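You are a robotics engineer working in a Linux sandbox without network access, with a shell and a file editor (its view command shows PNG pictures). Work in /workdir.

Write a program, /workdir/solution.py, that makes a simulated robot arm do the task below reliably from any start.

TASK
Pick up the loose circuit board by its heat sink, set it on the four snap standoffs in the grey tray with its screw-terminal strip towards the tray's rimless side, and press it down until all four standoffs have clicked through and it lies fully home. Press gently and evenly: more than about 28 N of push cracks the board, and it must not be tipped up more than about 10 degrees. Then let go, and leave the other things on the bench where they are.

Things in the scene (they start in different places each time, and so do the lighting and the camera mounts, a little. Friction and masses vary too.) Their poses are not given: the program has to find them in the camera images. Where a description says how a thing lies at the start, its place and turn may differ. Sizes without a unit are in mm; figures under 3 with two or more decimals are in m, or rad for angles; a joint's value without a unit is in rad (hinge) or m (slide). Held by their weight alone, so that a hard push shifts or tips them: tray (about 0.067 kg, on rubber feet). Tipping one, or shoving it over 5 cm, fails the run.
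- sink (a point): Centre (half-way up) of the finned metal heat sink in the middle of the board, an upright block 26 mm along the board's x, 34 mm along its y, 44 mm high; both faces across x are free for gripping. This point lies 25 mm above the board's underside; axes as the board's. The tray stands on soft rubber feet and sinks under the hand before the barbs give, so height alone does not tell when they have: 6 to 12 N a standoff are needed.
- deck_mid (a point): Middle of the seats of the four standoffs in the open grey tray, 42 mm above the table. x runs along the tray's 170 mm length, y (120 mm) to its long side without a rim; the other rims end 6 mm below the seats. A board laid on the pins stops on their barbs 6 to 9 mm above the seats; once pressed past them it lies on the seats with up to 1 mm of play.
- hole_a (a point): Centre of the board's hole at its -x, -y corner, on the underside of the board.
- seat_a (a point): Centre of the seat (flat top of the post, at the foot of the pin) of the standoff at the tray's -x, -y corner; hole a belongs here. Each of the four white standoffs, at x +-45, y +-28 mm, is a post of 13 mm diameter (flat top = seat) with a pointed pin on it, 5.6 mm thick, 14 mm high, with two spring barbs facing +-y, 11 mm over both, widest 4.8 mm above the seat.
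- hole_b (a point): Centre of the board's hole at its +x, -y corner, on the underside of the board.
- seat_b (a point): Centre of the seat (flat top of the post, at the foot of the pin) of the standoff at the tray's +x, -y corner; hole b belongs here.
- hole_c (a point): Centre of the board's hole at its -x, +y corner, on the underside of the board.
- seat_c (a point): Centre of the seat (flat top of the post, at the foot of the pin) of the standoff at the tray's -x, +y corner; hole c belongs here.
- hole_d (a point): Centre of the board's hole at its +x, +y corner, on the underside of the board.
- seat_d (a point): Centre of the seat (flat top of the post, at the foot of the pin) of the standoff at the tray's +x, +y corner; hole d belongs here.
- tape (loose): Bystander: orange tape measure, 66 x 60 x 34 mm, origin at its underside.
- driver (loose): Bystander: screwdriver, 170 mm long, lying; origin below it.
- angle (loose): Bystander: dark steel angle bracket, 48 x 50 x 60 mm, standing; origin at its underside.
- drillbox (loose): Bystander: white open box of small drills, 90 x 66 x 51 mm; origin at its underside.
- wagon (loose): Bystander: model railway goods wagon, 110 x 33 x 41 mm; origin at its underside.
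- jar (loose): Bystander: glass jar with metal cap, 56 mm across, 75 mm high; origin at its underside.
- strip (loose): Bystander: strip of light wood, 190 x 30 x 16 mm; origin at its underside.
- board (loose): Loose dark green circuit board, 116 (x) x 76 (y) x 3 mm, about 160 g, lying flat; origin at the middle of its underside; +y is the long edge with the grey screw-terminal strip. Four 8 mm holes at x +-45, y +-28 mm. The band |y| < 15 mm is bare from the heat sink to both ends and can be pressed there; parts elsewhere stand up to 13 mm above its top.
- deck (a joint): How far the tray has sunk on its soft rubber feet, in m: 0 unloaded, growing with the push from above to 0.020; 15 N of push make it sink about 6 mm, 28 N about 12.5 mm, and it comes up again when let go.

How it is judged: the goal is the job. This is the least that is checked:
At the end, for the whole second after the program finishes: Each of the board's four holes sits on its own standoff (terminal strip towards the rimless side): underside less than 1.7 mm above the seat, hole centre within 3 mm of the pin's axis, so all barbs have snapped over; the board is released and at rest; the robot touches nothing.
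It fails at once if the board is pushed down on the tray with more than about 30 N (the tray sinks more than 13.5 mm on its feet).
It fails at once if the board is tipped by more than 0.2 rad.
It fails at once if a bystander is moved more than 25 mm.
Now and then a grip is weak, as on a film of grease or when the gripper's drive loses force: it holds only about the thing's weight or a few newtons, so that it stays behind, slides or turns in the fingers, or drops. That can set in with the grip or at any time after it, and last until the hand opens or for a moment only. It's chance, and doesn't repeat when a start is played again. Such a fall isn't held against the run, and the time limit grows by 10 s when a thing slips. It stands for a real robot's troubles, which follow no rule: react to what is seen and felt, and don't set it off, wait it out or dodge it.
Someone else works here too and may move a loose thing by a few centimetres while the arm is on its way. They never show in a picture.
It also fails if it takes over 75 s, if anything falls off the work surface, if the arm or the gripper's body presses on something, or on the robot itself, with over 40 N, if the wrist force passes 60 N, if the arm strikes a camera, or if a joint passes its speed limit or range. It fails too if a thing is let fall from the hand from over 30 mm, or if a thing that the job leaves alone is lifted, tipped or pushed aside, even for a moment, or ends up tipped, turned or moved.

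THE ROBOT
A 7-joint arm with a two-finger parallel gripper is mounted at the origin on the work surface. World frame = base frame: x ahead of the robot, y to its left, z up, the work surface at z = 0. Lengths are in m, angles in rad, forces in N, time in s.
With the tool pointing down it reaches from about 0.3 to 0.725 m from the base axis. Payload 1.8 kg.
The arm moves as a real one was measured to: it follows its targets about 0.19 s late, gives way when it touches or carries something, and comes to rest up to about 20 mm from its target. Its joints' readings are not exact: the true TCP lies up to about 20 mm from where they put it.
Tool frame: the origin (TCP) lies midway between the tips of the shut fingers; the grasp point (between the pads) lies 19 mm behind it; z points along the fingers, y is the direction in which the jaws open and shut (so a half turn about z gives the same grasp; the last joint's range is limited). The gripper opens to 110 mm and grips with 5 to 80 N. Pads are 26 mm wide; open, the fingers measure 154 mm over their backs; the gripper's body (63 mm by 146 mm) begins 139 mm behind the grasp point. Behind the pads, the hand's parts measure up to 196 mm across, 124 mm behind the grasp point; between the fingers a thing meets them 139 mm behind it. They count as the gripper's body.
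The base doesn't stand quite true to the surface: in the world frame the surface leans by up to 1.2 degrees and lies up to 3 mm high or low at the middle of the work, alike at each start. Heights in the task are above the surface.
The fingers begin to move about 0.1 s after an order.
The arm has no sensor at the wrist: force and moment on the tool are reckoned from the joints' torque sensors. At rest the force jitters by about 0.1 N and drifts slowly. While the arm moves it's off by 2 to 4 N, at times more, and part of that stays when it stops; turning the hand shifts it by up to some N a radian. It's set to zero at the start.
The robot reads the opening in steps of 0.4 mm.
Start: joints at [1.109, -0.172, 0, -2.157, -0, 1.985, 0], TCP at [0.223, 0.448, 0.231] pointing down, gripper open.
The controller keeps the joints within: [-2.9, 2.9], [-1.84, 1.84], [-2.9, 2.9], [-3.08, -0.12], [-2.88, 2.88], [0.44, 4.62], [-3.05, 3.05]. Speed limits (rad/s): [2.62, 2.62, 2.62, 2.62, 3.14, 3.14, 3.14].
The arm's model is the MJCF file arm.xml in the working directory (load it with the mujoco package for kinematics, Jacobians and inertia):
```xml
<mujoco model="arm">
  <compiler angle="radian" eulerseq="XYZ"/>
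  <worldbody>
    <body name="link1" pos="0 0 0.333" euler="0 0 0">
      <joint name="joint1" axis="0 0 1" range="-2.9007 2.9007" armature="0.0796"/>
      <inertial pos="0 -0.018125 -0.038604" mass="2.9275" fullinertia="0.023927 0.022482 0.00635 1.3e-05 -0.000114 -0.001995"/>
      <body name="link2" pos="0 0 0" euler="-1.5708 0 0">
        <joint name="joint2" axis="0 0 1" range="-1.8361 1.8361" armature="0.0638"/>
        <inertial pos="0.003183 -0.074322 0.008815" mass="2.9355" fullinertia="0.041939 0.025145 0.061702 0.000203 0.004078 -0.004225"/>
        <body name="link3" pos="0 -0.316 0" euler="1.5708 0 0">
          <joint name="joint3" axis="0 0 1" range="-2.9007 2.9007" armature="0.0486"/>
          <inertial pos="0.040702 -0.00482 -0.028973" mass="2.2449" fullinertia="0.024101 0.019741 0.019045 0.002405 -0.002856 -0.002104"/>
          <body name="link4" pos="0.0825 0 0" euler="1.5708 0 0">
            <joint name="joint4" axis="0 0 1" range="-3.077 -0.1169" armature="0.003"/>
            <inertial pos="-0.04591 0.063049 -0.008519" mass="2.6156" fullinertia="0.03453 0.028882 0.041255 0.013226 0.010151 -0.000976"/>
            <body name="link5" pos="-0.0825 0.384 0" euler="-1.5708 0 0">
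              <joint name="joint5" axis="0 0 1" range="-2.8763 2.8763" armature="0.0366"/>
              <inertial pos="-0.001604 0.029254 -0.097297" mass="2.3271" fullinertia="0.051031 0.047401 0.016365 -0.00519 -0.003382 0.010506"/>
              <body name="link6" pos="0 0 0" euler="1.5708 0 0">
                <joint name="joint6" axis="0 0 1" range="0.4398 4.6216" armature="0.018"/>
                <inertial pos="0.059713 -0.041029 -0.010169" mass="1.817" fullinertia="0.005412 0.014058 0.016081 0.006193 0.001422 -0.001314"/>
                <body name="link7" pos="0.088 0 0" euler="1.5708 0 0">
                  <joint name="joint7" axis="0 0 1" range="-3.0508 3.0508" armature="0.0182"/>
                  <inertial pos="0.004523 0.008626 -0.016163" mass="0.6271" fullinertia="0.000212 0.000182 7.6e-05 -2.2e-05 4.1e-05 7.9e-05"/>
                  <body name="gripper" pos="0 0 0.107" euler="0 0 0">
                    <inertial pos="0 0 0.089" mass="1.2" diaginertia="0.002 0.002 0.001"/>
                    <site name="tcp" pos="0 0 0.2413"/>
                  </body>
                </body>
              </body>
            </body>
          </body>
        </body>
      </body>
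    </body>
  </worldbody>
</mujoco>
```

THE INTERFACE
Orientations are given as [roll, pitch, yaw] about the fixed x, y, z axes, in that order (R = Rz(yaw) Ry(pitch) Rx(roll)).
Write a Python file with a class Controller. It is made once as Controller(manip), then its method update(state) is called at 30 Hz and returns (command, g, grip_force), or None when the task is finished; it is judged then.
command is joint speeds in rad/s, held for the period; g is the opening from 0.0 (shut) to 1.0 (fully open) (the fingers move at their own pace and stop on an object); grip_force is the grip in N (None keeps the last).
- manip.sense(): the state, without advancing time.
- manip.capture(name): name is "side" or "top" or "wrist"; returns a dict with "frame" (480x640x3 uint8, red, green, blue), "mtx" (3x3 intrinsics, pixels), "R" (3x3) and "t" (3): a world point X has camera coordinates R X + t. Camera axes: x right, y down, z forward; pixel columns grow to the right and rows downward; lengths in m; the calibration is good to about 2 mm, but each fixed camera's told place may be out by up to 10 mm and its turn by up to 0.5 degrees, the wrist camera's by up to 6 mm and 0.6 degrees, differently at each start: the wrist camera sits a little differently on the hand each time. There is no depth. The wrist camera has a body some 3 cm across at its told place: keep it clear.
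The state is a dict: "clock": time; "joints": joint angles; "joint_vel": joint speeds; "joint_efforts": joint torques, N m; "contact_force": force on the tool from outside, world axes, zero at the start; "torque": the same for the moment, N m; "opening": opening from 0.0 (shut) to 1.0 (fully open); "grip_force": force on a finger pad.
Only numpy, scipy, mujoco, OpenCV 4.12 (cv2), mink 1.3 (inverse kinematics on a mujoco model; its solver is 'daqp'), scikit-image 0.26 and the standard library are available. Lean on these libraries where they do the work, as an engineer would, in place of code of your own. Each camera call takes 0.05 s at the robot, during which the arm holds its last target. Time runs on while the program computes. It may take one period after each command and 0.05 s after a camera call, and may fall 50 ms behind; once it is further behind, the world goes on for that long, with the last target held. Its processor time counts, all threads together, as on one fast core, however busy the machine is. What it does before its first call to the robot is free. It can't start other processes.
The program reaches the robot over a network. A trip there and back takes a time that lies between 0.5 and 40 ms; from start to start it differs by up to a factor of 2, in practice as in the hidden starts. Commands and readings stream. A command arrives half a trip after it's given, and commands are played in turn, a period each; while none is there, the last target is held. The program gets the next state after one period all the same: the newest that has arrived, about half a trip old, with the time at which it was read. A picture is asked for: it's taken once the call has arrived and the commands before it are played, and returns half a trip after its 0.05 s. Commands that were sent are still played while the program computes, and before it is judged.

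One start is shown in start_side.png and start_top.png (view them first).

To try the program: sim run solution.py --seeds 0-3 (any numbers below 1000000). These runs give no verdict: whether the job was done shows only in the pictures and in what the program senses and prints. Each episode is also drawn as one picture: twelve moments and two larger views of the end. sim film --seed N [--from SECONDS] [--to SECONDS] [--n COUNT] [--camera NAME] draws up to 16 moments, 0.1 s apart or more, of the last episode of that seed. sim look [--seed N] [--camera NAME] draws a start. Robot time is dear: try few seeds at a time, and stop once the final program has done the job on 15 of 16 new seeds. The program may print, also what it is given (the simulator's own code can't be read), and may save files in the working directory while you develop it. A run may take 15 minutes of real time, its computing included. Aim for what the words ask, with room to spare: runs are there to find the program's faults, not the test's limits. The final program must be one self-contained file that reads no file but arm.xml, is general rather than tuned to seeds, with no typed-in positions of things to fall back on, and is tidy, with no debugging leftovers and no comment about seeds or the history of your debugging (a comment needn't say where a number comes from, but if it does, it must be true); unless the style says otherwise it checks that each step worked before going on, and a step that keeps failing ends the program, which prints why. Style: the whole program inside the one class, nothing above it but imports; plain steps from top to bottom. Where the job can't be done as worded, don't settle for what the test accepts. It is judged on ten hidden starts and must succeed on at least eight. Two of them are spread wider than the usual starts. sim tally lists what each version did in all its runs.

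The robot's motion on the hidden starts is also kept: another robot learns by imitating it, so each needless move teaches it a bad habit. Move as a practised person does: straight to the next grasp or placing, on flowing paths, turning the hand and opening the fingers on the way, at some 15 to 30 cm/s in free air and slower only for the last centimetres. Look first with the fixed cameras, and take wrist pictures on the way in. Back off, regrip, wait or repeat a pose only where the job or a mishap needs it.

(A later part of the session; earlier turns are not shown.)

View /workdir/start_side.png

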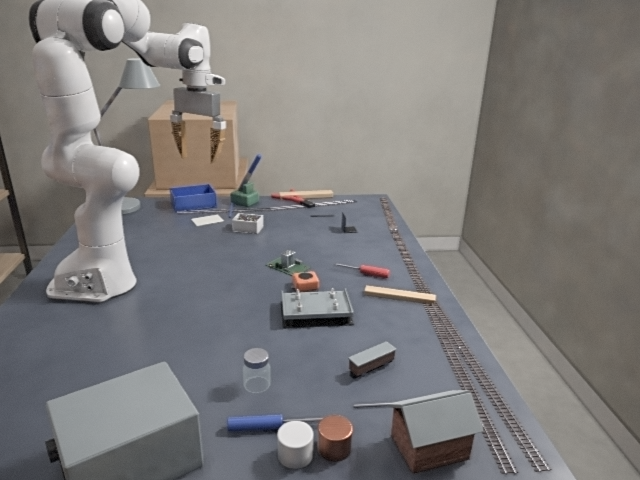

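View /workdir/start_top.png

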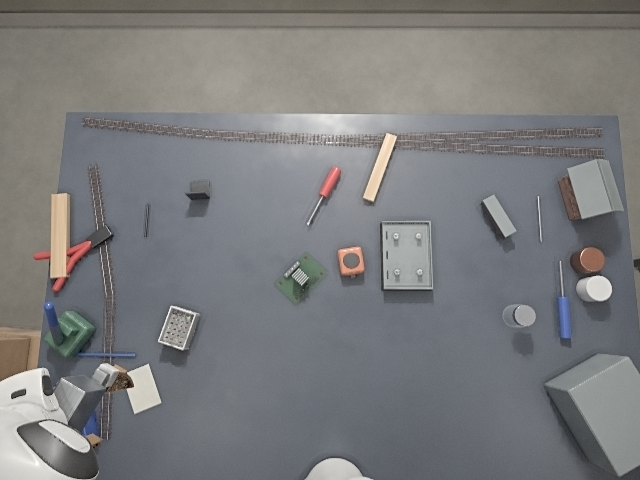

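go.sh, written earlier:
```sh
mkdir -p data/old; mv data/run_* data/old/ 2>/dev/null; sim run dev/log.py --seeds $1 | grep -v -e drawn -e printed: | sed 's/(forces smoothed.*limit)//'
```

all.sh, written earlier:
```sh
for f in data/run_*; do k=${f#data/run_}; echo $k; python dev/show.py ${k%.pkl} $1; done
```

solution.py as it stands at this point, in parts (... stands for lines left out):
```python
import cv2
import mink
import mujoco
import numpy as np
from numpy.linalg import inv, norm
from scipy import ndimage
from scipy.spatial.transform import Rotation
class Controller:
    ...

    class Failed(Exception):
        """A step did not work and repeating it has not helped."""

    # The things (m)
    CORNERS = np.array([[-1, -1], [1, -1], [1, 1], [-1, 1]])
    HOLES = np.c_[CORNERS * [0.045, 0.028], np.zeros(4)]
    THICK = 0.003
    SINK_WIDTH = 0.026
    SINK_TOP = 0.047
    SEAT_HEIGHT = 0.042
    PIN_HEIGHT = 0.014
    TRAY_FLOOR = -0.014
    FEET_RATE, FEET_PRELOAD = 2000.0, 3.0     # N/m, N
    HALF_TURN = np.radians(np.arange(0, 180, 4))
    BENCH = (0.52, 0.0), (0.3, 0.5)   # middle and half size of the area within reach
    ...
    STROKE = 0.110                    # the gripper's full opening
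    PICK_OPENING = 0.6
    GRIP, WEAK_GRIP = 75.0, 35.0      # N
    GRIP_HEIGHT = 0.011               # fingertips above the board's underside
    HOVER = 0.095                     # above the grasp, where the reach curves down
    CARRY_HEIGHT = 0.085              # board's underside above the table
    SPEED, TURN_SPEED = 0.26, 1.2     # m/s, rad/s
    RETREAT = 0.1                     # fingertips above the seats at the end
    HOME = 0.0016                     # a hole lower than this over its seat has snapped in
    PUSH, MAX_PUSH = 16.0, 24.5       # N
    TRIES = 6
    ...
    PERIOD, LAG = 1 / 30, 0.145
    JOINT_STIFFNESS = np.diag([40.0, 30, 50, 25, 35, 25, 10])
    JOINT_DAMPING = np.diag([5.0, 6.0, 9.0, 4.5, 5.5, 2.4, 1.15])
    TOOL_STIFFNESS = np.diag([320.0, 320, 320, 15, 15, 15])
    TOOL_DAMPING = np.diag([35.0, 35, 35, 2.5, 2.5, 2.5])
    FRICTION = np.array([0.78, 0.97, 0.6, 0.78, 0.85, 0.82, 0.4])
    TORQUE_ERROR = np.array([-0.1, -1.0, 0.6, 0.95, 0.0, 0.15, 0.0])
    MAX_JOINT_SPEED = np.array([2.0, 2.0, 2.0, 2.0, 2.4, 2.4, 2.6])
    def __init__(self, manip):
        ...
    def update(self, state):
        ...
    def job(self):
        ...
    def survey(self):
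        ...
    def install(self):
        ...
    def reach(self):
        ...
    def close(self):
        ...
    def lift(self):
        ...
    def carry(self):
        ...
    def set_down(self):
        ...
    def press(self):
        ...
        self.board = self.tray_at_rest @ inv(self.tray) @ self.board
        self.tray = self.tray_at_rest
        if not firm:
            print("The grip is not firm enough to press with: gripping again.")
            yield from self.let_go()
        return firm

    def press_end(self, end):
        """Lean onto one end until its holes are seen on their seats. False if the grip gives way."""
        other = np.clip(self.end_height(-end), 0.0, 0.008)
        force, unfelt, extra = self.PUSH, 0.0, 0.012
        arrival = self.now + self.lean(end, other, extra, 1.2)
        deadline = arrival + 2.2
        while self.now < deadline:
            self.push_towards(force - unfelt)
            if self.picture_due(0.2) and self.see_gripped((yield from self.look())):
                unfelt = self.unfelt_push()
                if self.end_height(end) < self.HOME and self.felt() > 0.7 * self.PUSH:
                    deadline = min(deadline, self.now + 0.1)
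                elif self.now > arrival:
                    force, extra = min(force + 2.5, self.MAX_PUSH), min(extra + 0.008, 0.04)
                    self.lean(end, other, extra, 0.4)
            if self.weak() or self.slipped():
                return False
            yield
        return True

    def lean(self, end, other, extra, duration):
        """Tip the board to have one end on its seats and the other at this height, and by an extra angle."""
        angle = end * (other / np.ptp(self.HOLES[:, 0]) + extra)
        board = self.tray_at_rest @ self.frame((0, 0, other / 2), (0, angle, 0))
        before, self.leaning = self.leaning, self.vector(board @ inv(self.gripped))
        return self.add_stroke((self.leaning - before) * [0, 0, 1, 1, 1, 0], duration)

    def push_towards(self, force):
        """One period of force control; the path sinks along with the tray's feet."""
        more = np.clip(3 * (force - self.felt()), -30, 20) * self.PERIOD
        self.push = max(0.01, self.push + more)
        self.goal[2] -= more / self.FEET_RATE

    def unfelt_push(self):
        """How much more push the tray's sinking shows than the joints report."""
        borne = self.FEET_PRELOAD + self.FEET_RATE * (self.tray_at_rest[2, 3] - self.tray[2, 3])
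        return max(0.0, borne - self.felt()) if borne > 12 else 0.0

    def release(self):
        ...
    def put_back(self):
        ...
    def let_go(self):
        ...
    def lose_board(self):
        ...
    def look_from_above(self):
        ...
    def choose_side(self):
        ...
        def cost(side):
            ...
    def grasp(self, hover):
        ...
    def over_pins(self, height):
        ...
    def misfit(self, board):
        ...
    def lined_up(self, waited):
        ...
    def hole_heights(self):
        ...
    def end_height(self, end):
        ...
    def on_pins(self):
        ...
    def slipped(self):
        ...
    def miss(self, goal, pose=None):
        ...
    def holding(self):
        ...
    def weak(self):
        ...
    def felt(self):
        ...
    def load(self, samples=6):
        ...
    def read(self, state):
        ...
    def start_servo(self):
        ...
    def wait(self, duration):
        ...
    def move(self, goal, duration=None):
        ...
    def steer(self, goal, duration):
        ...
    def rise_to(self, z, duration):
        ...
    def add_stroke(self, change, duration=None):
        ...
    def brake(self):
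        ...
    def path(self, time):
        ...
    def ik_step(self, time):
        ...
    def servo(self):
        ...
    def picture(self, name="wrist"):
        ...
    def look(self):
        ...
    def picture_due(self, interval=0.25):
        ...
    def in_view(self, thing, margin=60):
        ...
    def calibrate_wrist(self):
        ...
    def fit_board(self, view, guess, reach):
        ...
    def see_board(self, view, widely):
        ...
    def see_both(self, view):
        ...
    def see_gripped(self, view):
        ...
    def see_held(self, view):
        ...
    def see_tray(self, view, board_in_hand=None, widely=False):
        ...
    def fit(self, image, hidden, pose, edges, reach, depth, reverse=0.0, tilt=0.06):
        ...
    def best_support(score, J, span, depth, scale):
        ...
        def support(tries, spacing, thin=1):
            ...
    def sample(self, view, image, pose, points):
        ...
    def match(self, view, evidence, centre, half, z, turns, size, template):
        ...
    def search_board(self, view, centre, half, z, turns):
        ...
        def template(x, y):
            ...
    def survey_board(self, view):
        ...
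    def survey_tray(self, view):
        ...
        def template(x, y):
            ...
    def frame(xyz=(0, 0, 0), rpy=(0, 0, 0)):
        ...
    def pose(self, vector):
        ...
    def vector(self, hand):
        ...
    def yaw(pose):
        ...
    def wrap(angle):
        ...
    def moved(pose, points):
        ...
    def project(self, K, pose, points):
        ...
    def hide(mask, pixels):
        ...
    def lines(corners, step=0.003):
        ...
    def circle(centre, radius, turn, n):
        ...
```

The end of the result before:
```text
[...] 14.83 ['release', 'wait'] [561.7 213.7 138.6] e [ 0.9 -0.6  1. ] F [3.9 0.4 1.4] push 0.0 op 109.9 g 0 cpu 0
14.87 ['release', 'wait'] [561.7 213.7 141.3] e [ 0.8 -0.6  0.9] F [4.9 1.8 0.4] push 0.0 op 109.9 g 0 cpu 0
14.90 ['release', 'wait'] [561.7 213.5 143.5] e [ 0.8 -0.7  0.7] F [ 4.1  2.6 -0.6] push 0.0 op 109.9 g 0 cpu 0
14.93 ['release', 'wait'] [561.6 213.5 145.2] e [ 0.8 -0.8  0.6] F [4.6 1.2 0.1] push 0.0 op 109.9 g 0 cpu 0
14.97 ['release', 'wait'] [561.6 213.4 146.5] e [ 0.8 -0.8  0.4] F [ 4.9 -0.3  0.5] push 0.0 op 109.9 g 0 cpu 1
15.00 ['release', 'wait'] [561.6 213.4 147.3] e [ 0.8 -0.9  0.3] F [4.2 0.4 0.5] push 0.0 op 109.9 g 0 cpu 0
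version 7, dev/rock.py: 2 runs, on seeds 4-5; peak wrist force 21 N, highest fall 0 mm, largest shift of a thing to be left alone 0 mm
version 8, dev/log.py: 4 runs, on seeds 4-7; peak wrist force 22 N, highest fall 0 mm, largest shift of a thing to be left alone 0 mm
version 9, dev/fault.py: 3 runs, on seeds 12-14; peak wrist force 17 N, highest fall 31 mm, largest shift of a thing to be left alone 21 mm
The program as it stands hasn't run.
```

```bash
cd /workdir && export OMP_NUM_THREADS=1; python dev/show.py -146_244 p 5.7 11.1 1
```

View /tmp/a.png

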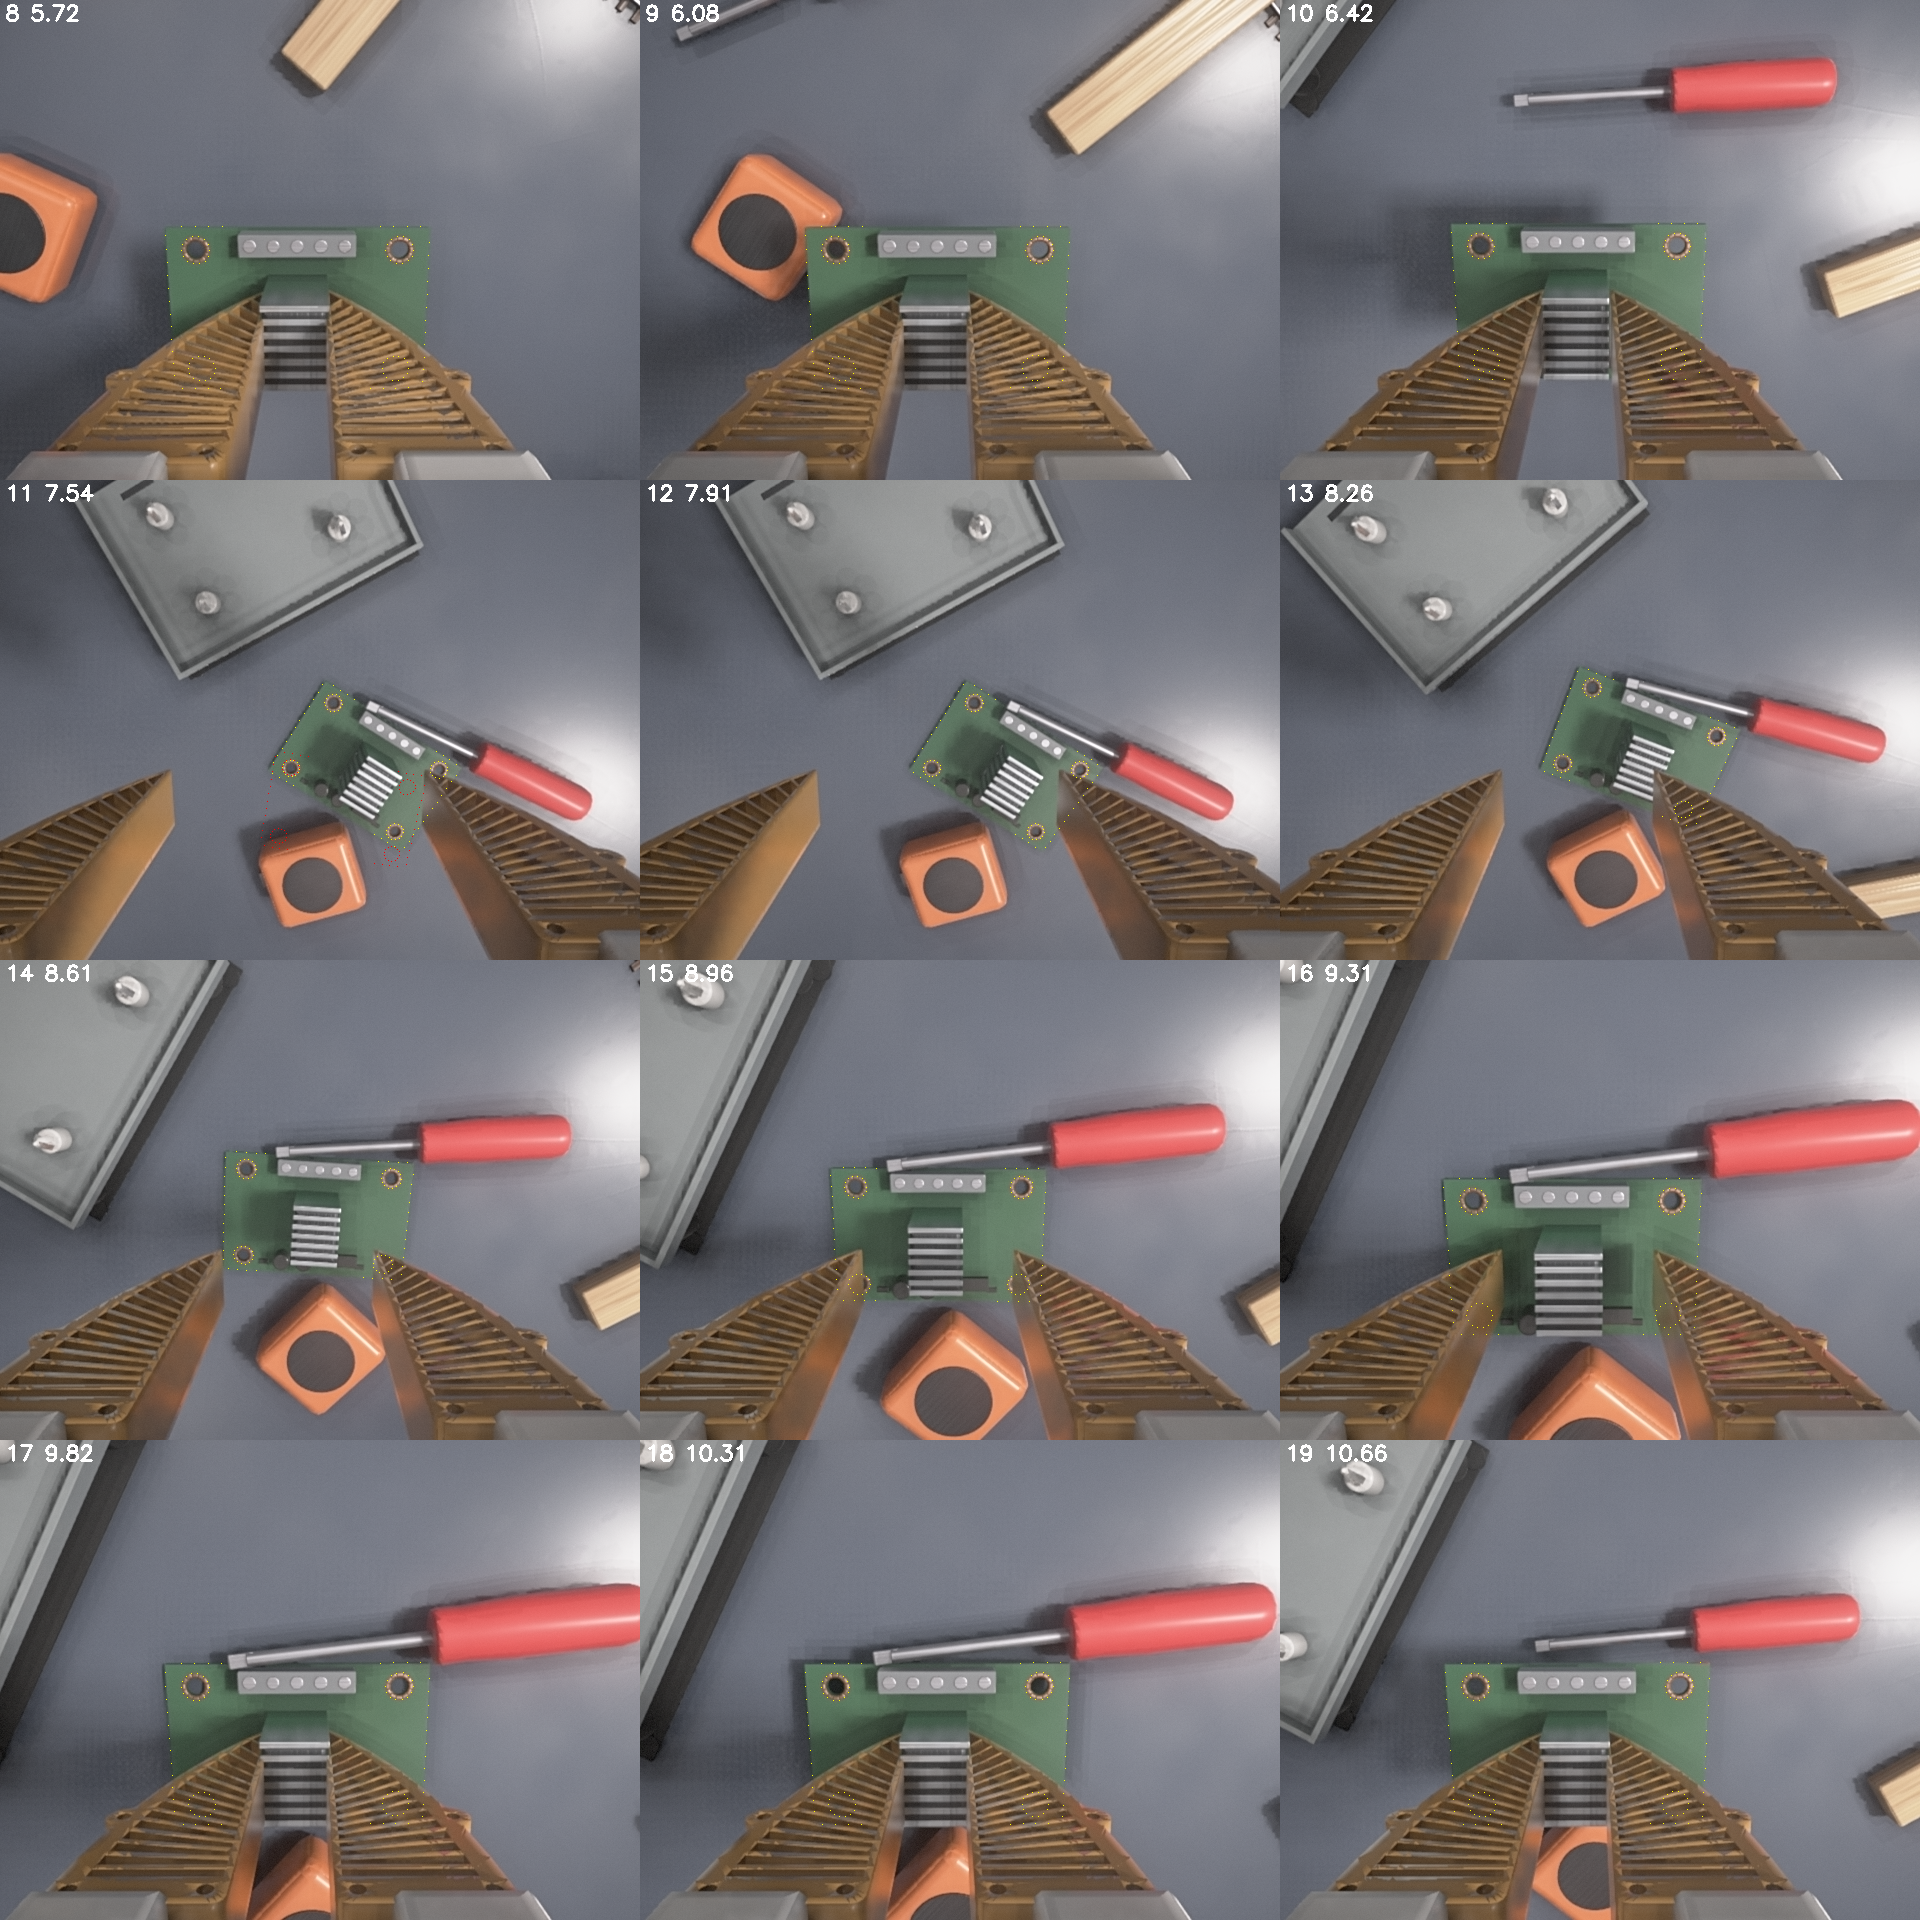

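```bash
cd /workdir && export OMP_NUM_THREADS=1; echo drop 1.55 > dev/mode.txt; sh dev/gof.sh 15-16; sh dev/all.sh b; sim tally | tail -3
```

```text
seed 15: ran (16.51 s, 0.42 s of it while the program computed)
  peaks : {'wrist_N': 14.28, 'joint_speed': 0.58}
    injected drop 5.675
    The board fell from the fingers.
    Done: the board lies home on all four standoffs.
    log 199_-91
seed 16: ran (20.84 s, 0.62 s of it while the program computed)
  peaks : {'wrist_N': 18.5, 'joint_speed': 0.57}; upsets: ['board was moved 20 mm at 2.6 s']
    injected drop 7.3417
    The board fell from the fingers.
    Done: the board lies home on all four standoffs.
    log -131_114
2 run
-131_114.pkl
14.14 True [8.3 7.5 7.7 8.5] z 47.1 F 2.1 push 0.0 [-1.4 -0.2 11.2  2.4] misfit 0.4
14.46 True [8.2 7.2 7.3 8.4] z 46.9 F 4.0 push 5.3 [-1.4 -0.2 11.2  6.5] misfit 0.4
14.74 True [9.  6.3 6.5 9.2] z 44.2 F 9.0 push 9.3 [-1.4 -0.3 11.2 25.1] misfit 0.4
15.03 True [11.   5.3  5.5 11.2] z 40.8 F 14.9 push 11.3 [-1.4 -0.3 11.1 62.9] misfit 0.8
15.34 True [13.5  5.5  5.5 13.6] z 39.7 F 15.1 push 11.0 [-1.4 -0.3 11.1 89.8] misfit 0.9
15.62 True [13.7  5.4  5.4 13.6] z 39.8 F 14.4 push 10.2 [-1.4 -0.3 11.1 90.8] misfit 0.8
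15.94 True [13.7  5.8  5.9 13.8] z 40.2 F 14.3 push 10.7 [-1.4 -0.3 11.1 86.5] misfit 1.3
16.26 True [13.5  5.1  5.1 13.5] z 39.9 F 13.7 push 13.1 [-1.4 -0.3 11.1 92.7] misfit 1.1
16.54 True [10.7  0.8  0.7 10.6] z 38.5 F 17.2 push 15.3 [ -1.4  -0.4  11.1 111.1] misfit 0.6
16.83 True [10.9  1.3  1.3 11. ] z 37.6 F 19.1 push 15.0 [ -1.4  -0.4  11.  110. ] misfit 1.1
17.15 True [9.8 0.5 0.4 9.6] z 39.3 F 15.5 push 10.9 [ -1.4  -0.4  11.1 105.6] misfit 1.3
17.43 True [5.6 1.1 1.  5.5] z 41.1 F 14.3 push 9.7 [-1.4 -0.2 11.1 46.4] misfit 1.3
17.75 True [-0.2  0.5  0.8  0.1] z 42.1 F 12.8 push 11.4 [ -1.5  -0.2  11.  -14. ] misfit 0.6
18.60 True [0.3 0.3 0.3 0.3] z 47.3 F 0.4 push 0.0 [ -1.5  -0.2  11.  -19.7] misfit 1.1
199_-91.pkl
8.07 True [19.4 -8.7 -7.4 20.7] z 41.5 F -1.0 push 0.0 [  1.   -0.4   8.7 316.2] misfit 26.3
11.38 True [7.8 6.7 7.4 8.5] z 44.6 F 3.1 push 0.0 [ 1.3 -0.4 10.6 17.7] misfit 1.0
11.69 True [7.3 6.9 7.5 7.9] z 44.2 F 6.4 push 5.3 [ 1.3 -0.4 10.5 10.4] misfit 0.6
12.01 True [8.  5.8 6.1 8.3] z 41.5 F 11.2 push 9.8 [ 1.3 -0.3 10.4 33.9] misfit 0.8
12.32 True [6.3 0.6 0.8 6.5] z 38.3 F 16.8 push 11.7 [ 1.4 -0.3 10.3 73.9] misfit 0.5
12.61 True [8. 1. 1. 8.] z 38.3 F 16.4 push 11.2 [ 1.4 -0.3 10.3 91.1] misfit 0.6
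12.93 True [7.5 0.3 0.2 7.4] z 38.4 F 15.9 push 11.0 [ 1.4 -0.3 10.3 92.4] misfit 1.3
13.24 True [ 2.2 -0.6 -0.6  2.3] z 39.8 F 14.5 push 10.6 [ 1.3 -0.1 10.5 37.1] misfit 0.9
13.53 True [ 0.4 -0.4 -0.2  0.5] z 39.4 F 15.6 push 11.7 [ 1.3 -0.5 10.5  1.4] misfit 1.8
14.34 True [-0.3  0.1  0.6  0.2] z 45.4 F 1.3 push 0.0 [  1.3  -0.5  10.5 -34.8] misfit 1.0
version 8, dev/log.py: 4 runs, on seeds 4-7; peak wrist force 22 N, highest fall 0 mm, largest shift of a thing to be left alone 0 mm
version 9, dev/fault.py: 5 runs, on seeds 12-16; peak wrist force 18 N, highest fall 32 mm, largest shift of a thing to be left alone 21 mm
The program as it stands hasn't run.
```

```bash
cd /workdir && python - <<'E'
s=open('solution.py').read()
a=s.index('    def press_end(self, end):'); b=s.index('    def push_towards(')
new='''    def press_end(self, end):
        """Lean onto one end until its holes are seen on their seats. False if the grip gives way."""
        height, other = self.end_height(end), self.end_height(-end)
        other = min(other, 0.008) if other > self.HOME else 0.0
        force, unfelt, extra = self.PUSH, 0.0, 0.0012
        start, deadline = self.now, self.now + 4.0
        self.lean(end, other, extra)
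        while self.now < deadline:
            self.push_towards(force - unfelt)
            if self.picture_due(0.2) and self.see_gripped((yield from self.look())):
                before, height, unfelt = height, self.end_height(end), self.unfelt_push()
                if height < self.HOME and self.felt() > 0.7 * self.PUSH:
                    deadline = min(deadline, self.now + 0.1)
                elif self.now > start + 1.1 and height > before - 0.0005:       # stuck on the barbs
                    force, extra = min(force + 2.5, self.MAX_PUSH), min(extra + 0.0007, 0.0035)
                self.lean(end, other, extra)
            if self.weak() or self.slipped():
                return False
            yield
        return True

    def lean(self, end, other, extra):
        """Tip the board about the other end, which is at this height, to aim one end extra below its seats.

        While that end is still high the tip is limited, so that the other one stays on its pins.
        """
        drop = min(other + extra, self.PIN_HEIGHT - 0.003 - self.end_height(end))
        angle = end * drop / np.ptp(self.HOLES[:, 0])
        board = self.tray_at_rest @ self.frame((0, 0, other - drop / 2), (0, angle, 0))
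        before, self.leaning = self.leaning, self.vector(board @ inv(self.gripped))
        change = (self.leaning - before) * [0, 0, 1, 1, 1, 0]
        self.add_stroke(change, 0.4 + 6.5 * norm(change[3:]))

'''
s=s[:a]+new+s[b:]
open('solution.py','w').write(s)
E
export OMP_NUM_THREADS=1; sh dev/go.sh 16-17; sh dev/all.sh b;  sh dev/go.sh 5; sh dev/all.sh b
```

```text
seed 16: ran (17.18 s, 0.32 s of it while the program computed)
  peaks : {'wrist_N': 23.32, 'joint_speed': 0.49}; upsets: ['board was moved 20 mm at 2.6 s']
    Done: the board lies home on all four standoffs.
    log -131_114
seed 17: ran (14.15 s, 0.32 s of it while the program computed)
  peaks : {'wrist_N': 17.04, 'joint_speed': 0.44}
    Done: the board lies home on all four standoffs.
    log 216_-197
2 run
-131_114.pkl
10.21 True [8.3 8.2 8.2 8.4] z 47.2 F 0.3 push 0.0 [ 1.2 -0.3 10.9  0.8] misfit 0.2
10.50 True [7.1 7.6 7.7 7.2] z 47.2 F 2.1 push 4.7 [ 1.1 -0.3 10.9 -7.4] misfit 0.9
10.82 True [8.3 7.1 7.3 8.6] z 44.2 F 9.6 push 9.3 [ 1.1 -0.3 10.8 13. ] misfit 1.0
11.13 True [8.4 5.6 5.6 8.4] z 42.2 F 13.7 push 11.2 [ 1.2 -0.4 10.8 29.6] misfit 0.5
11.45 True [8.3 6.  6.  8.3] z 41.1 F 14.7 push 12.3 [ 1.2 -0.4 10.8 26.4] misfit 1.2
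11.73 True [9.5 5.8 6.  9.7] z 40.0 F 16.3 push 13.4 [ 1.2 -0.4 10.8 42. ] misfit 1.3
12.05 True [9.  5.9 6.  9.1] z 39.4 F 17.1 push 15.3 [ 1.2 -0.4 10.8 35.7] misfit 1.1
12.37 True [7.1 7.1 7.3 7.3] z 39.3 F 18.5 push 18.1 [ 1.2 -0.4 10.8  0.5] misfit 1.8
12.65 True [4.5 1.6 1.5 4.4] z 37.3 F 21.0 push 21.4 [ 1.2 -0.3 10.8 31.2] misfit 0.9
12.97 True [4.1 1.5 1.5 4.1] z 36.1 F 24.5 push 20.2 [ 1.2 -0.3 10.7 25.5] misfit 1.3
13.25 True [6.3 0.7 0.8 6.4] z 36.1 F 24.5 push 17.8 [ 1.2 -0.4 10.7 65.6] misfit 0.2
13.57 True [8.3 0.2 0.2 8.3] z 37.8 F 21.6 push 12.4 [ 1.2 -0.4 10.7 91.2] misfit 1.3
13.88 True [4.7 1.1 1.  4.6] z 40.3 F 15.2 push 11.8 [ 1.1 -0.2 10.8 36.9] misfit 0.8
14.20 True [-0.3  0.6  0.7 -0.2] z 41.3 F 15.5 push 11.0 [  1.1  -0.2  10.7 -11.8] misfit 0.9
15.05 True [0.2 0.2 0.2 0.2] z 47.4 F -0.4 push 0.0 [  1.1  -0.2  10.7 -12.1] misfit 1.2
216_-197.pkl
8.70 True [7.4 7.4 7.7 7.7] z 37.1 F 0.3 push 0.0 [ 2.   1.  10.8  2.6] misfit 0.7
8.98 True [7.1 7.  7.3 7.5] z 37.0 F 1.6 push 4.7 [ 1.9  1.  10.8  4.9] misfit 0.7
9.30 True [8.3 5.9 5.9 8.3] z 34.5 F 8.7 push 9.3 [ 1.9  1.1 10.7 32.6] misfit 0.9
9.62 True [8.4 5.1 5.1 8.4] z 32.0 F 11.5 push 12.8 [ 1.9  1.1 10.6 44.7] misfit 1.1
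9.90 True [4.9 0.3 0.3 5. ] z 31.0 F 14.2 push 14.7 [ 1.9  1.1 10.5 60.3] misfit 0.5
10.22 True [6.2 0.5 0.6 6.3] z 30.3 F 16.0 push 13.7 [ 1.9  1.1 10.6 70. ] misfit 0.5
10.50 True [6.8 0.3 0.2 6.7] z 29.8 F 16.8 push 13.2 [ 1.9  1.1 10.6 82.4] misfit 0.8
10.82 True [ 2.2 -0.  -0.1  2.1] z 31.2 F 16.7 push 12.3 [ 1.8  1.2 10.5 35.1] misfit 1.5
11.13 True [ 0.1  1.3  1.  -0.2] z 30.6 F 14.9 push 13.3 [ 1.8  1.  10.5 -9.8] misfit 1.7
11.98 True [-0.5 -0.5  0.2  0.2] z 37.4 F -0.3 push 0.0 [  1.8   1.   10.5 -13.8] misfit 1.5
seed 5: ran (13.06 s, 0.31 s of it while the program computed)
  peaks : {'wrist_N': 15.2, 'joint_speed': 0.25}
    Done: the board lies home on all four standoffs.
    log -94_111
1 run
-94_111.pkl
7.95 True [8.2 7.8 8.  8.4] z 43.6 F 2.4 push 0.0 [ 1.4  0.7 10.4  9.4] misfit 0.6
8.23 True [7.9 7.2 7.6 8.3] z 43.5 F 5.2 push 4.7 [ 1.4  0.7 10.5 11.7] misfit 0.6
8.55 True [8.8 6.2 6.5 9.2] z 40.7 F 11.0 push 9.2 [ 1.4  0.7 10.5 35.9] misfit 0.7
8.87 True [5.1 1.2 1.3 5.1] z 41.3 F 11.2 push 10.8 [ 1.3  0.7 10.4 48.8] misfit 0.8
9.15 True [5.5 1.5 1.3 5.4] z 37.9 F 15.6 push 11.9 [ 1.3  0.7 10.3 54.8] misfit 0.6
9.47 True [7.  1.  0.9 6.8] z 36.9 F 18.6 push 11.0 [ 1.3  0.7 10.3 76.5] misfit 0.7
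9.75 True [5.2 1.3 1.3 5.1] z 37.4 F 16.8 push 9.6 [ 1.3  0.6 10.3 49.9] misfit 0.6
10.07 True [ 0.1  1.3  1.  -0.2] z 38.7 F 13.9 push 11.0 [ 1.2  0.7 10.2 -8.2] misfit 0.8
10.93 True [-0.2 -0.3  0.2  0.3] z 44.0 F 2.0 push 0.0 [ 1.2  0.7 10.2 -0.9] misfit 1.0
```

```bash
cd /workdir && export OMP_NUM_THREADS=1; cat > dev/pr.py <<'E'
import sys,pickle,numpy as np
from scipy.spatial.transform import Rotation as Ro
np.set_printoptions(precision=1,suppress=True,linewidth=220)
L=pickle.load(open(sys.argv[1],'rb'))[0]
D=Ro.from_euler('x',np.pi).as_matrix()
for l in [l for l in L if 'press' in l['step']][::2]:
    s=l['st']; rpy=Ro.from_matrix(l['hand'][:3,:3]@D).as_euler('xyz')
    print('%.2f'%s['clock'],'plan',l['due'][3:5]*1e3,'is',rpy[:2]*1e3,'e',(l['hand'][:3,3]-l['due'][:3])*1e3,'F',s['contact_force'],'M',np.array(s['torque'])*10,'push %.1f'%l['push'],'g %.0f'%s['grip_force'])
E
python dev/pr.py data/old/run_-131_114.pkl
```

```text
10.21 plan [17.5  0.5] is [16.7  0.7] e [-0.3  0.4  1.2] F [-1.6  4.7 -1.4] M [10.3  1.9 -2.1] push 0.7 g 75
10.28 plan [17.5  0.5] is [16.7  0.7] e [-0.2  0.3  1.7] F [-2.2  4.9 -1.1] M [11.3  3.3 -1.7] push 2.0 g 75
10.34 plan [17.5  0.5] is [16.6  0.7] e [-0.3  0.4  2.3] F [-1.9  5.2 -0.9] M [11.4  3.2 -1.9] push 3.3 g 75
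10.41 plan [17.4  0.5] is [16.4  0.6] e [-0.3  0.4  2.8] F [-1.6  5.1 -0.1] M [11.2  1.6 -2.1] push 4.7 g 75
10.53 plan [13.   0.4] is [12.   0.2] e [-0.3  0.5  2.3] F [-3.2  5.9  3.6] M [11.3  5.  -2.8] push 5.3 g 75
10.60 plan [7.7 0.2] is [7.3 0.2] e [-0.2  0.4  2.5] F [-4.   4.1  5.5] M [ 9.6  7.4 -0.8] push 6.7 g 75
10.67 plan [ 1.2 -0.1] is [1.  0.6] e [-0.1  0.2  3.2] F [-3.7  4.1  7.3] M [10.6  7.8 -1.2] push 8.0 g 75
10.73 plan [-4.9 -0.3] is [-5.6  0.8] e [-0.1  0.1  3.7] F [-3.4  4.3  7.7] M [10.   6.8 -2. ] push 9.3 g 75
10.85 plan [-13.5  -0.6] is [-13.5  -1.1] e [0.1 0.1 2.5] F [-5.2  5.3 11.7] M [12.6 12.1 -1.9] push 9.8 g 75
10.92 plan [-15.1  -0.6] is [-15.8  -1.8] e [0.2 0.1 1.8] F [-6.2  5.3 12.4] M [12.  14.8 -1.4] push 10.3 g 75
10.98 plan [-16.2  -0.6] is [-16.2  -2. ] e [0.2 0.1 1.8] F [-6.6  5.2 12.4] M [11.9 14.8 -1.1] push 10.8 g 75
11.05 plan [-16.8  -0.6] is [-16.3  -2. ] e [0.1 0.1 2. ] F [-6.4  5.5 12.1] M [12.4 13.8 -1.4] push 11.2 g 75
11.17 plan [-18.8  -0.6] is [-17.5  -1.7] e [0.1 0.  1.9] F [-4.9  5.2 12.7] M [11.2  9.4 -3. ] push 11.4 g 75
11.23 plan [-20.4  -0.6] is [-19.2  -1.4] e [0.1 0.1 1.8] F [-4.5  4.9 13. ] M [11.   8.9 -3.4] push 11.7 g 75
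11.30 plan [-21.4  -0.6] is [-20.6  -1.8] e [0.2 0.  1.8] F [-4.3  4.9 13.1] M [ 9.7  8.6 -3.8] push 12.0 g 75
11.37 plan [-22.3  -0.6] is [-21.7  -2. ] e [0.2 0.1 1.9] F [-4.5  5.1 13. ] M [ 9.8  7.8 -3.8] push 12.3 g 75
11.48 plan [-27.2  -0.6] is [-26.8  -1. ] e [ 0.1 -0.1  1.9] F [-4.7  4.8 14.1] M [10.2  8.7 -3.2] push 12.6 g 75
11.55 plan [-31.7  -0.6] is [-31.3   0. ] e [ 0.2 -0.3  2.2] F [-5.2  4.6 15.5] M [10.9 11.5 -2.1] push 12.9 g 75
11.62 plan [-35.9  -0.6] is [-35.2  -0.5] e [ 0.2 -0.3  2.4] F [-5.1  5.  14.7] M [ 9.7  9.8 -3.5] push 13.2 g 75
11.73 plan [-39.   -0.7] is [-37.5  -1.1] e [ 0.3 -0.2  2.4] F [-5.9  3.7 15. ] M [ 6.6 11.8 -2. ] push 13.4 g 75
11.80 plan [-38.   -0.7] is [-37.2  -1.1] e [ 0.2 -0.3  2.5] F [-5.1  3.4 15.1] M [ 5.3  9.7 -2. ] push 14.0 g 75
11.87 plan [-36.8  -0.6] is [-36.5  -0.9] e [ 0.2 -0.2  2.3] F [-5.2  2.7 15.5] M [ 4.2  9.9 -0.8] push 14.5 g 75
11.93 plan [-36.1  -0.6] is [-36.4  -0.8] e [ 0.2 -0.3  2.4] F [-4.9  4.  15.6] M [ 6.9  8.5 -2.3] push 15.1 g 75
12.05 plan [-36.   -0.6] is [-36.5  -0.9] e [ 0.2 -0.3  2.5] F [-5.3  3.8 16.1] M [ 6.8  9.2 -1.5] push 15.3 g 75
12.12 plan [-36.1  -0.6] is [-36.5  -0.8] e [ 0.1 -0.2  2.9] F [-5.2  4.  16.2] M [ 7.9  8.7 -2. ] push 16.2 g 75
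12.18 plan [-36.2  -0.6] is [-36.5  -0.8] e [ 0.1 -0.2  3.3] F [-4.8  4.1 16.3] M [ 8.2  8.5 -2.2] push 17.0 g 75
12.25 plan [-36.2  -0.6] is [-36.6  -0.9] e [ 0.1 -0.3  3.7] F [-4.6  4.1 16.9] M [ 8.3  8.  -1.9] push 17.8 g 75
12.37 plan [-36.2  -0.6] is [-35.9  -0.7] e [ 0.  -0.3  3.1] F [-5.7  4.6 18.2] M [ 9.8  9.6 -1.3] push 18.1 g 75
12.43 plan [-36.1  -0.6] is [-36.3  -0.8] e [-0.1 -0.4  3.1] F [-2.6  4.6  9.2] M [ 8.9  7.6 -2.2] push 19.3 g 75
12.50 plan [-36.   -0.6] is [-37.9  -1.3] e [-0.5 -0.3  1.4] F [-2.9  4.7 17.2] M [12.2  7.  -2.2] push 20.6 g 75
12.57 plan [-35.8  -0.6] is [-37.5  -1.3] e [-0.4 -0.1 -0.3] F [-3.5  4.  18.4] M [ 8.3 10.5 -3.3] push 21.4 g 75
12.68 plan [-32.9  -0.6] is [-33.1  -0.4] e [-0.5  0.1 -2.4] F [-4.8  2.1 22.5] M [ 4.5 16.1 -1.3] push 21.4 g 75
12.75 plan [-29.3  -0.6] is [-30.8  -0.6] e [-0.5  0.1 -3.2] F [-4.4  1.7 23.3] M [ 3.6 16.3 -2.2] push 21.0 g 75
12.82 plan [-25.7  -0.6] is [-28.3  -0.7] e [-0.6  0.2 -3.6] F [-3.7  1.6 23.1] M [ 3.2 14.9 -3.1] push 20.6 g 75
12.88 plan [-23.7  -0.6] is [-27.2  -0.4] e [-0.6  0.2 -3.6] F [-4.6  2.2 23.4] M [ 4.8 17.8 -3. ] push 20.2 g 75
13.00 plan [-27.9  -0.6] is [-31.2  -0.8] e [-0.5 -0.  -2.8] F [-4.4  3.5 20.9] M [ 7.4 12.4 -2.9] push 20.3 g 75
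13.07 plan [-34.5  -0.6] is [-37.2  -0.5] e [-0.5 -0.1 -2.4] F [-5.2  3.6 20.5] M [ 7.1 11.6 -1.2] push 19.9 g 75
13.13 plan [-43.3  -0.7] is [-44.9  -0.2] e [-0.5 -0.3 -2.8] F [-5.2  3.8 22. ] M [ 7.9 10.1 -2.9] push 18.6 g 75
13.25 plan [-61.2  -0.7] is [-62.1   0.5] e [-0.1 -0.6 -2.1] F [-4.9  3.2 22.4] M [ 7.4 11.9 -2.7] push 17.8 g 75
13.32 plan [-70.   -0.8] is [-71.   -0.4] e [-0.  -0.8 -1.6] F [-5.7  3.8 21.1] M [ 7.6 13.2 -3.3] push 16.0 g 75
13.38 plan [-75.4  -0.8] is [-75.4  -1.4] e [ 0.4 -0.7 -1.4] F [-5.3  3.1 21.3] M [ 4.2 15.6 -3.7] push 14.6 g 75
13.45 plan [-76.3  -0.8] is [-74.1  -1.1] e [ 0.8 -0.6 -1.6] F [-4.   2.7 20.9] M [ 5.  11.9 -5.5] push 13.1 g 75
13.57 plan [-67.   -0.7] is [-64.4  -3. ] e [ 0.8 -0.5 -0.3] F [-4.1  1.3 19. ] M [ 3.8 13.8 -4.2] push 12.4 g 75
13.63 plan [-57.1  -0.7] is [-54.1  -4.2] e [ 0.7 -0.3  0.7] F [-3.2  1.5 14.8] M [ 0.5  8.6 -4.6] push 11.9 g 75
13.70 plan [-45.3  -0.7] is [-43.4  -4.3] e [ 0.6 -0.1  1.4] F [-4.6  2.  14.7] M [ 3.7 15.7 -2. ] push 11.7 g 75
13.77 plan [-32.3  -0.6] is [-31.5  -3.2] e [0.5 0.2 1.5] F [-4.   2.3 13.7] M [ 4.6 15.7 -1.5] push 11.8 g 75
13.88 plan [-9.  -0.6] is [-10.   -2.3] e [0.  0.9 1.7] F [-3.1  3.4 14.6] M [ 6.4 17.4 -1.6] push 11.8 g 75
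13.95 plan [ 3.  -0.5] is [ 2.5 -2.7] e [-0.3  1.2  1.2] F [-5.4  1.8 14. ] M [ 5.   9.9 -1.5] push 11.7 g 75
14.02 plan [13.2 -0.5] is [15.2 -2.2] e [-0.5  1.5  0.5] F [-4.7  2.5 14.4] M [ 5.9  8.9 -2.3] push 11.4 g 75
14.08 plan [21.3 -0.4] is [24.2 -0.1] e [-0.6  1.5  0.4] F [-4.   3.8 14. ] M [10.7 10.5 -1.3] push 11.1 g 75
14.20 plan [30.  -0.4] is [30.1  1.9] e [-0.7  1.7  1.2] F [-3.7  5.1 13.8] M [13.  13.4 -1.6] push 11.0 g 75
14.27 plan [32.2 -0.4] is [30.2  1.9] e [-0.6  1.6  1.3] F [-3.3  5.5 13.6] M [13.8 12.6 -1.8] push 11.2 g 75
14.33 plan [33.1 -0.4] is [30.2  1.9] e [-0.6  1.6 -1. ] F [-3.5  5.4 13.4] M [13.6 12.9 -1.8] push 6.5 g 75
14.40 plan [33.1 -0.4] is [30.3  1.9] e [-0.6  1.7 -1. ] F [-3.6  5.5 12.9] M [13.8 13.4 -1.6] push 1.8 g 75
```

```bash
cd /workdir && python - <<'E'
s=open('solution.py').read()
a=s.index('    def press_end(self, end):'); b=s.index('    def push_towards(')
new='''    def press_end(self, end):
        """Lean onto one end until its holes are seen on their seats. False if the grip gives way."""
        height, other = self.end_height(end), self.end_height(-end)
        angle = 0.014 if other < self.HOME else min(other / self.HOLE_SPAN + 0.014, self.MAX_LEAN)
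        force, unfelt = self.PUSH, 0.0
        arrival = self.now + self.lean(end * angle, 1.2)
        deadline = arrival + 2.8
        while self.now < deadline:
            self.push_towards(force - unfelt)
            if self.picture_due(0.2) and self.see_gripped((yield from self.look())):
                before, height, unfelt = height, self.end_height(end), self.unfelt_push()
                if height < self.HOME and self.felt() > 0.7 * self.PUSH:
                    deadline = min(deadline, self.now + 0.1)
                if height < before - 0.002:           # the barbs have given
                    force = self.PUSH
                elif height > self.HOME and self.now > arrival + 0.1:
                    force, angle = min(force + 2.0, self.MAX_PUSH), max(angle, min(angle + 0.008, 0.04))
                    self.lean(end * angle, 0.4)
            if self.weak() or self.slipped():
                return False
            yield
        return True

    def lean(self, angle, duration):
        """Add a stroke that tips the board to this angle, with its lower end on the seats."""
        board = self.tray_at_rest @ self.frame((0, 0, abs(angle) * self.HOLE_SPAN / 2), (0, angle, 0))
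        before, self.leaning = self.leaning, self.vector(board @ inv(self.gripped))
        return self.add_stroke((self.leaning - before) * [0, 0, 1, 1, 1, 0], duration)

'''
s=s[:a]+new+s[b:]
s=s.replace("    THICK = 0.003\n","    HOLE_SPAN = 0.090\n    THICK = 0.003\n")
s=s.replace("    TRIES = 6\n","    MAX_LEAN = 0.08                   # rad; the raised end stays on its pins\n    TRIES = 6\n")
open('solution.py','w').write(s)
E
export OMP_NUM_THREADS=1; sh dev/go.sh 16-19; sh dev/all.sh b
```

```text
seed 16: ran (17.38 s, 0.35 s of it while the program computed)
  peaks : {'wrist_N': 21.05, 'joint_speed': 0.49}; upsets: ['board was moved 20 mm at 2.7 s']
    Done: the board lies home on all four standoffs.
    log -131_114
seed 17: ran (13.47 s, 0.33 s of it while the program computed)
  peaks : {'wrist_N': 16.04, 'joint_speed': 0.44}
    Done: the board lies home on all four standoffs.
    log 216_-197
seed 18: ran (14.29 s, 0.33 s of it while the program computed)
  peaks : {'wrist_N': 14.08, 'joint_speed': 0.31}; upsets: ['board was moved 35 mm at 2.9 s']
    Done: the board lies home on all four standoffs.
    log -115_84
seed 19: ran (21.49 s, 0.44 s of it while the program computed)
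  peaks : {'wrist_N': 15.04, 'joint_speed': 0.27}
    The wrist camera does not show the board.
    Done: the board lies home on all four standoffs.
    log -260_259
4 run
-115_84.pkl
8.58 True [8.1 8.  8.1 8.2] z 42.0 F 2.1 push 0.0 [-0.8 -0.9 10.   7.2] misfit 0.8
8.87 True [7.6 7.7 7.6 7.6] z 41.9 F 3.7 push 4.7 [-0.8 -0.9 10.   6.8] misfit 0.6
9.15 True [7.9 6.8 7.1 8.2] z 39.9 F 8.6 push 8.7 [-0.8 -0.9  9.9 16.9] misfit 0.5
9.47 True [ 9.7  5.1  5.4 10. ] z 36.8 F 15.4 push 10.2 [-0.8 -0.9  9.9 61.1] misfit 0.8
9.75 True [7.6 0.  0.1 7.7] z 39.6 F 11.1 push 10.1 [-0.8 -0.8  9.8 92.7] misfit 0.8
10.07 True [ 7.5 -0.   0.2  7.8] z 36.7 F 16.0 push 10.8 [-0.8 -0.9 10.  93.9] misfit 1.0
10.39 True [ 7.4 -0.   0.3  7.8] z 36.7 F 16.1 push 10.7 [-0.8 -0.9 10.  93.7] misfit 1.0
10.71 True [6.8 0.5 0.5 6.8] z 36.7 F 14.8 push 11.1 [-0.8 -0.9  9.8 77. ] misfit 1.2
10.99 True [4.3 1.  1.1 4.5] z 36.2 F 17.5 push 11.2 [-0.8 -1.1  9.7 39.5] misfit 0.8
11.28 True [-0.3  0.8  1.  -0.2] z 37.2 F 15.4 push 11.7 [-0.8 -1.   9.6 -9.2] misfit 0.8
12.12 True [-0.4 -0.3  0.4  0.4] z 42.6 F 0.6 push 0.0 [-0.8 -1.   9.6 -7.5] misfit 1.0
-131_114.pkl
10.09 True [8.  7.6 7.6 8. ] z 47.2 F 2.1 push 0.0 [ 0.9 -0.3 10.8  2.2] misfit 0.4
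10.38 True [8.  7.5 7.5 8. ] z 47.1 F 2.3 push 4.7 [ 0.9 -0.3 10.8  3.1] misfit 0.4
10.70 True [7.8 6.9 7.1 8. ] z 44.5 F 9.5 push 9.3 [ 0.9 -0.3 10.7  8.2] misfit 1.0
10.98 True [9.3 6.2 6.3 9.3] z 41.2 F 15.2 push 11.3 [ 0.9 -0.4 10.7 32.8] misfit 0.4
11.30 True [11.5  5.9  5.9 11.4] z 39.8 F 15.1 push 12.1 [ 0.9 -0.4 10.7 61.7] misfit 1.1
11.62 True [10.6  6.8  6.8 10.6] z 39.8 F 15.0 push 11.0 [ 0.9 -0.4 10.7 42.2] misfit 1.2
11.90 True [11.6  5.9  6.  11.7] z 39.8 F 14.6 push 11.3 [ 0.9 -0.4 10.6 63.2] misfit 0.3
12.22 True [11.8  5.5  5.6 11.9] z 39.9 F 14.7 push 12.8 [ 0.9 -0.4 10.7 70.6] misfit 0.6
12.50 True [11.5  5.9  5.9 11.4] z 39.5 F 16.2 push 15.1 [ 0.9 -0.4 10.7 62.9] misfit 1.1
12.82 True [7.5 1.  1.  7.4] z 41.5 F 10.3 push 18.7 [ 0.8 -0.4 10.6 75. ] misfit 0.5
13.13 True [7.4 0.5 0.4 7.4] z 37.7 F 20.0 push 12.6 [ 0.9 -0.4 10.6 80.3] misfit 0.3
13.45 True [7.5 0.4 0.3 7.5] z 40.1 F 16.6 push 10.8 [ 0.9 -0.4 10.7 81.6] misfit 0.4
13.73 True [7.  0.7 0.7 7. ] z 41.5 F 14.3 push 10.8 [ 0.9 -0.4 10.6 71. ] misfit 0.2
14.05 True [4.2 1.5 1.3 4.1] z 40.8 F 16.0 push 12.3 [ 0.9 -0.2 10.6 25. ] misfit 1.2
14.37 True [-1.4  1.2  1.  -1.6] z 41.7 F 14.8 push 13.1 [  0.9  -0.3  10.5 -30.8] misfit 1.5
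15.22 True [0.1 0.3 0.3 0.1] z 47.3 F -0.1 push 0.0 [  0.9  -0.3  10.5 -10. ] misfit 1.2
-260_259.pkl
16.01 True [7.7 7.6 7.9 8. ] z 49.6 F 1.6 push 0.0 [ 3.9 -0.3  9.8  9.5] misfit 1.1
16.29 True [7.6 7.7 7.8 7.7] z 49.6 F 2.9 push 4.7 [ 3.9 -0.3  9.7  8.7] misfit 1.0
16.57 True [7.9 6.2 6.4 8.1] z 47.4 F 8.6 push 8.7 [ 3.9 -0.2  9.7 29.3] misfit 1.1
16.89 True [9.7 5.  5.1 9.7] z 44.1 F 15.8 push 11.2 [ 3.9 -0.2  9.6 63.3] misfit 1.2
17.21 True [ 7.1 -0.  -0.2  7. ] z 43.1 F 16.9 push 12.1 [ 3.9 -0.2  9.7 88.7] misfit 1.0
17.52 True [ 7.2 -0.2 -0.3  7.1] z 43.1 F 16.2 push 11.8 [ 3.8 -0.2  9.8 90.5] misfit 1.0
17.81 True [7.  0.1 0.  6.9] z 43.1 F 15.9 push 11.7 [ 3.9 -0.3  9.7 85.4] misfit 1.0
18.12 True [ 2.7 -0.  -0.1  2.7] z 44.5 F 14.7 push 12.3 [ 3.8 -0.2  9.7 42.3] misfit 0.8
18.44 True [0.4 0.3 0.3 0.5] z 43.5 F 16.2 push 12.5 [ 3.9 -0.4  9.7  4.6] misfit 0.6
19.32 True [-0.5 -0.   0.7  0.2] z 50.3 F 1.5 push 0.0 [  3.9  -0.4   9.7 -20.4] misfit 0.7
216_-197.pkl
8.33 True [7.4 7.1 7.5 7.7] z 37.1 F 2.9 push 0.0 [ 2.1  1.  10.8  5.2] misfit 0.7
8.62 True [7.2 7.  7.3 7.6] z 37.0 F 4.3 push 4.7 [ 2.1  1.  10.8  6.1] misfit 0.7
8.90 True [7.4 6.2 6.4 7.6] z 34.9 F 8.8 push 8.7 [ 2.   1.1 10.7 18.5] misfit 0.7
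9.22 True [9.  4.5 4.7 9.1] z 31.8 F 16.4 push 11.4 [ 2.   1.1 10.7 57.2] misfit 0.9
9.50 True [6.8 0.4 0.4 6.8] z 31.0 F 14.9 push 11.7 [ 2.   1.1 10.6 80.5] misfit 0.7
9.82 True [6.8 0.1 0.3 7. ] z 31.4 F 13.3 push 13.0 [ 2.   1.1 10.7 82.6] misfit 0.8
10.13 True [6.5 0.5 0.5 6.5] z 30.0 F 18.8 push 11.4 [ 2.   1.1 10.6 72.6] misfit 0.8
10.45 True [ 1.5 -0.  -0.   1.5] z 31.6 F 15.2 push 11.5 [ 1.9  1.2 10.6 24.9] misfit 1.6
11.33 True [-0.3 -0.6  0.   0.3] z 37.5 F 1.1 push 0.0 [  1.9   1.2  10.6 -10.3] misfit 1.5
```

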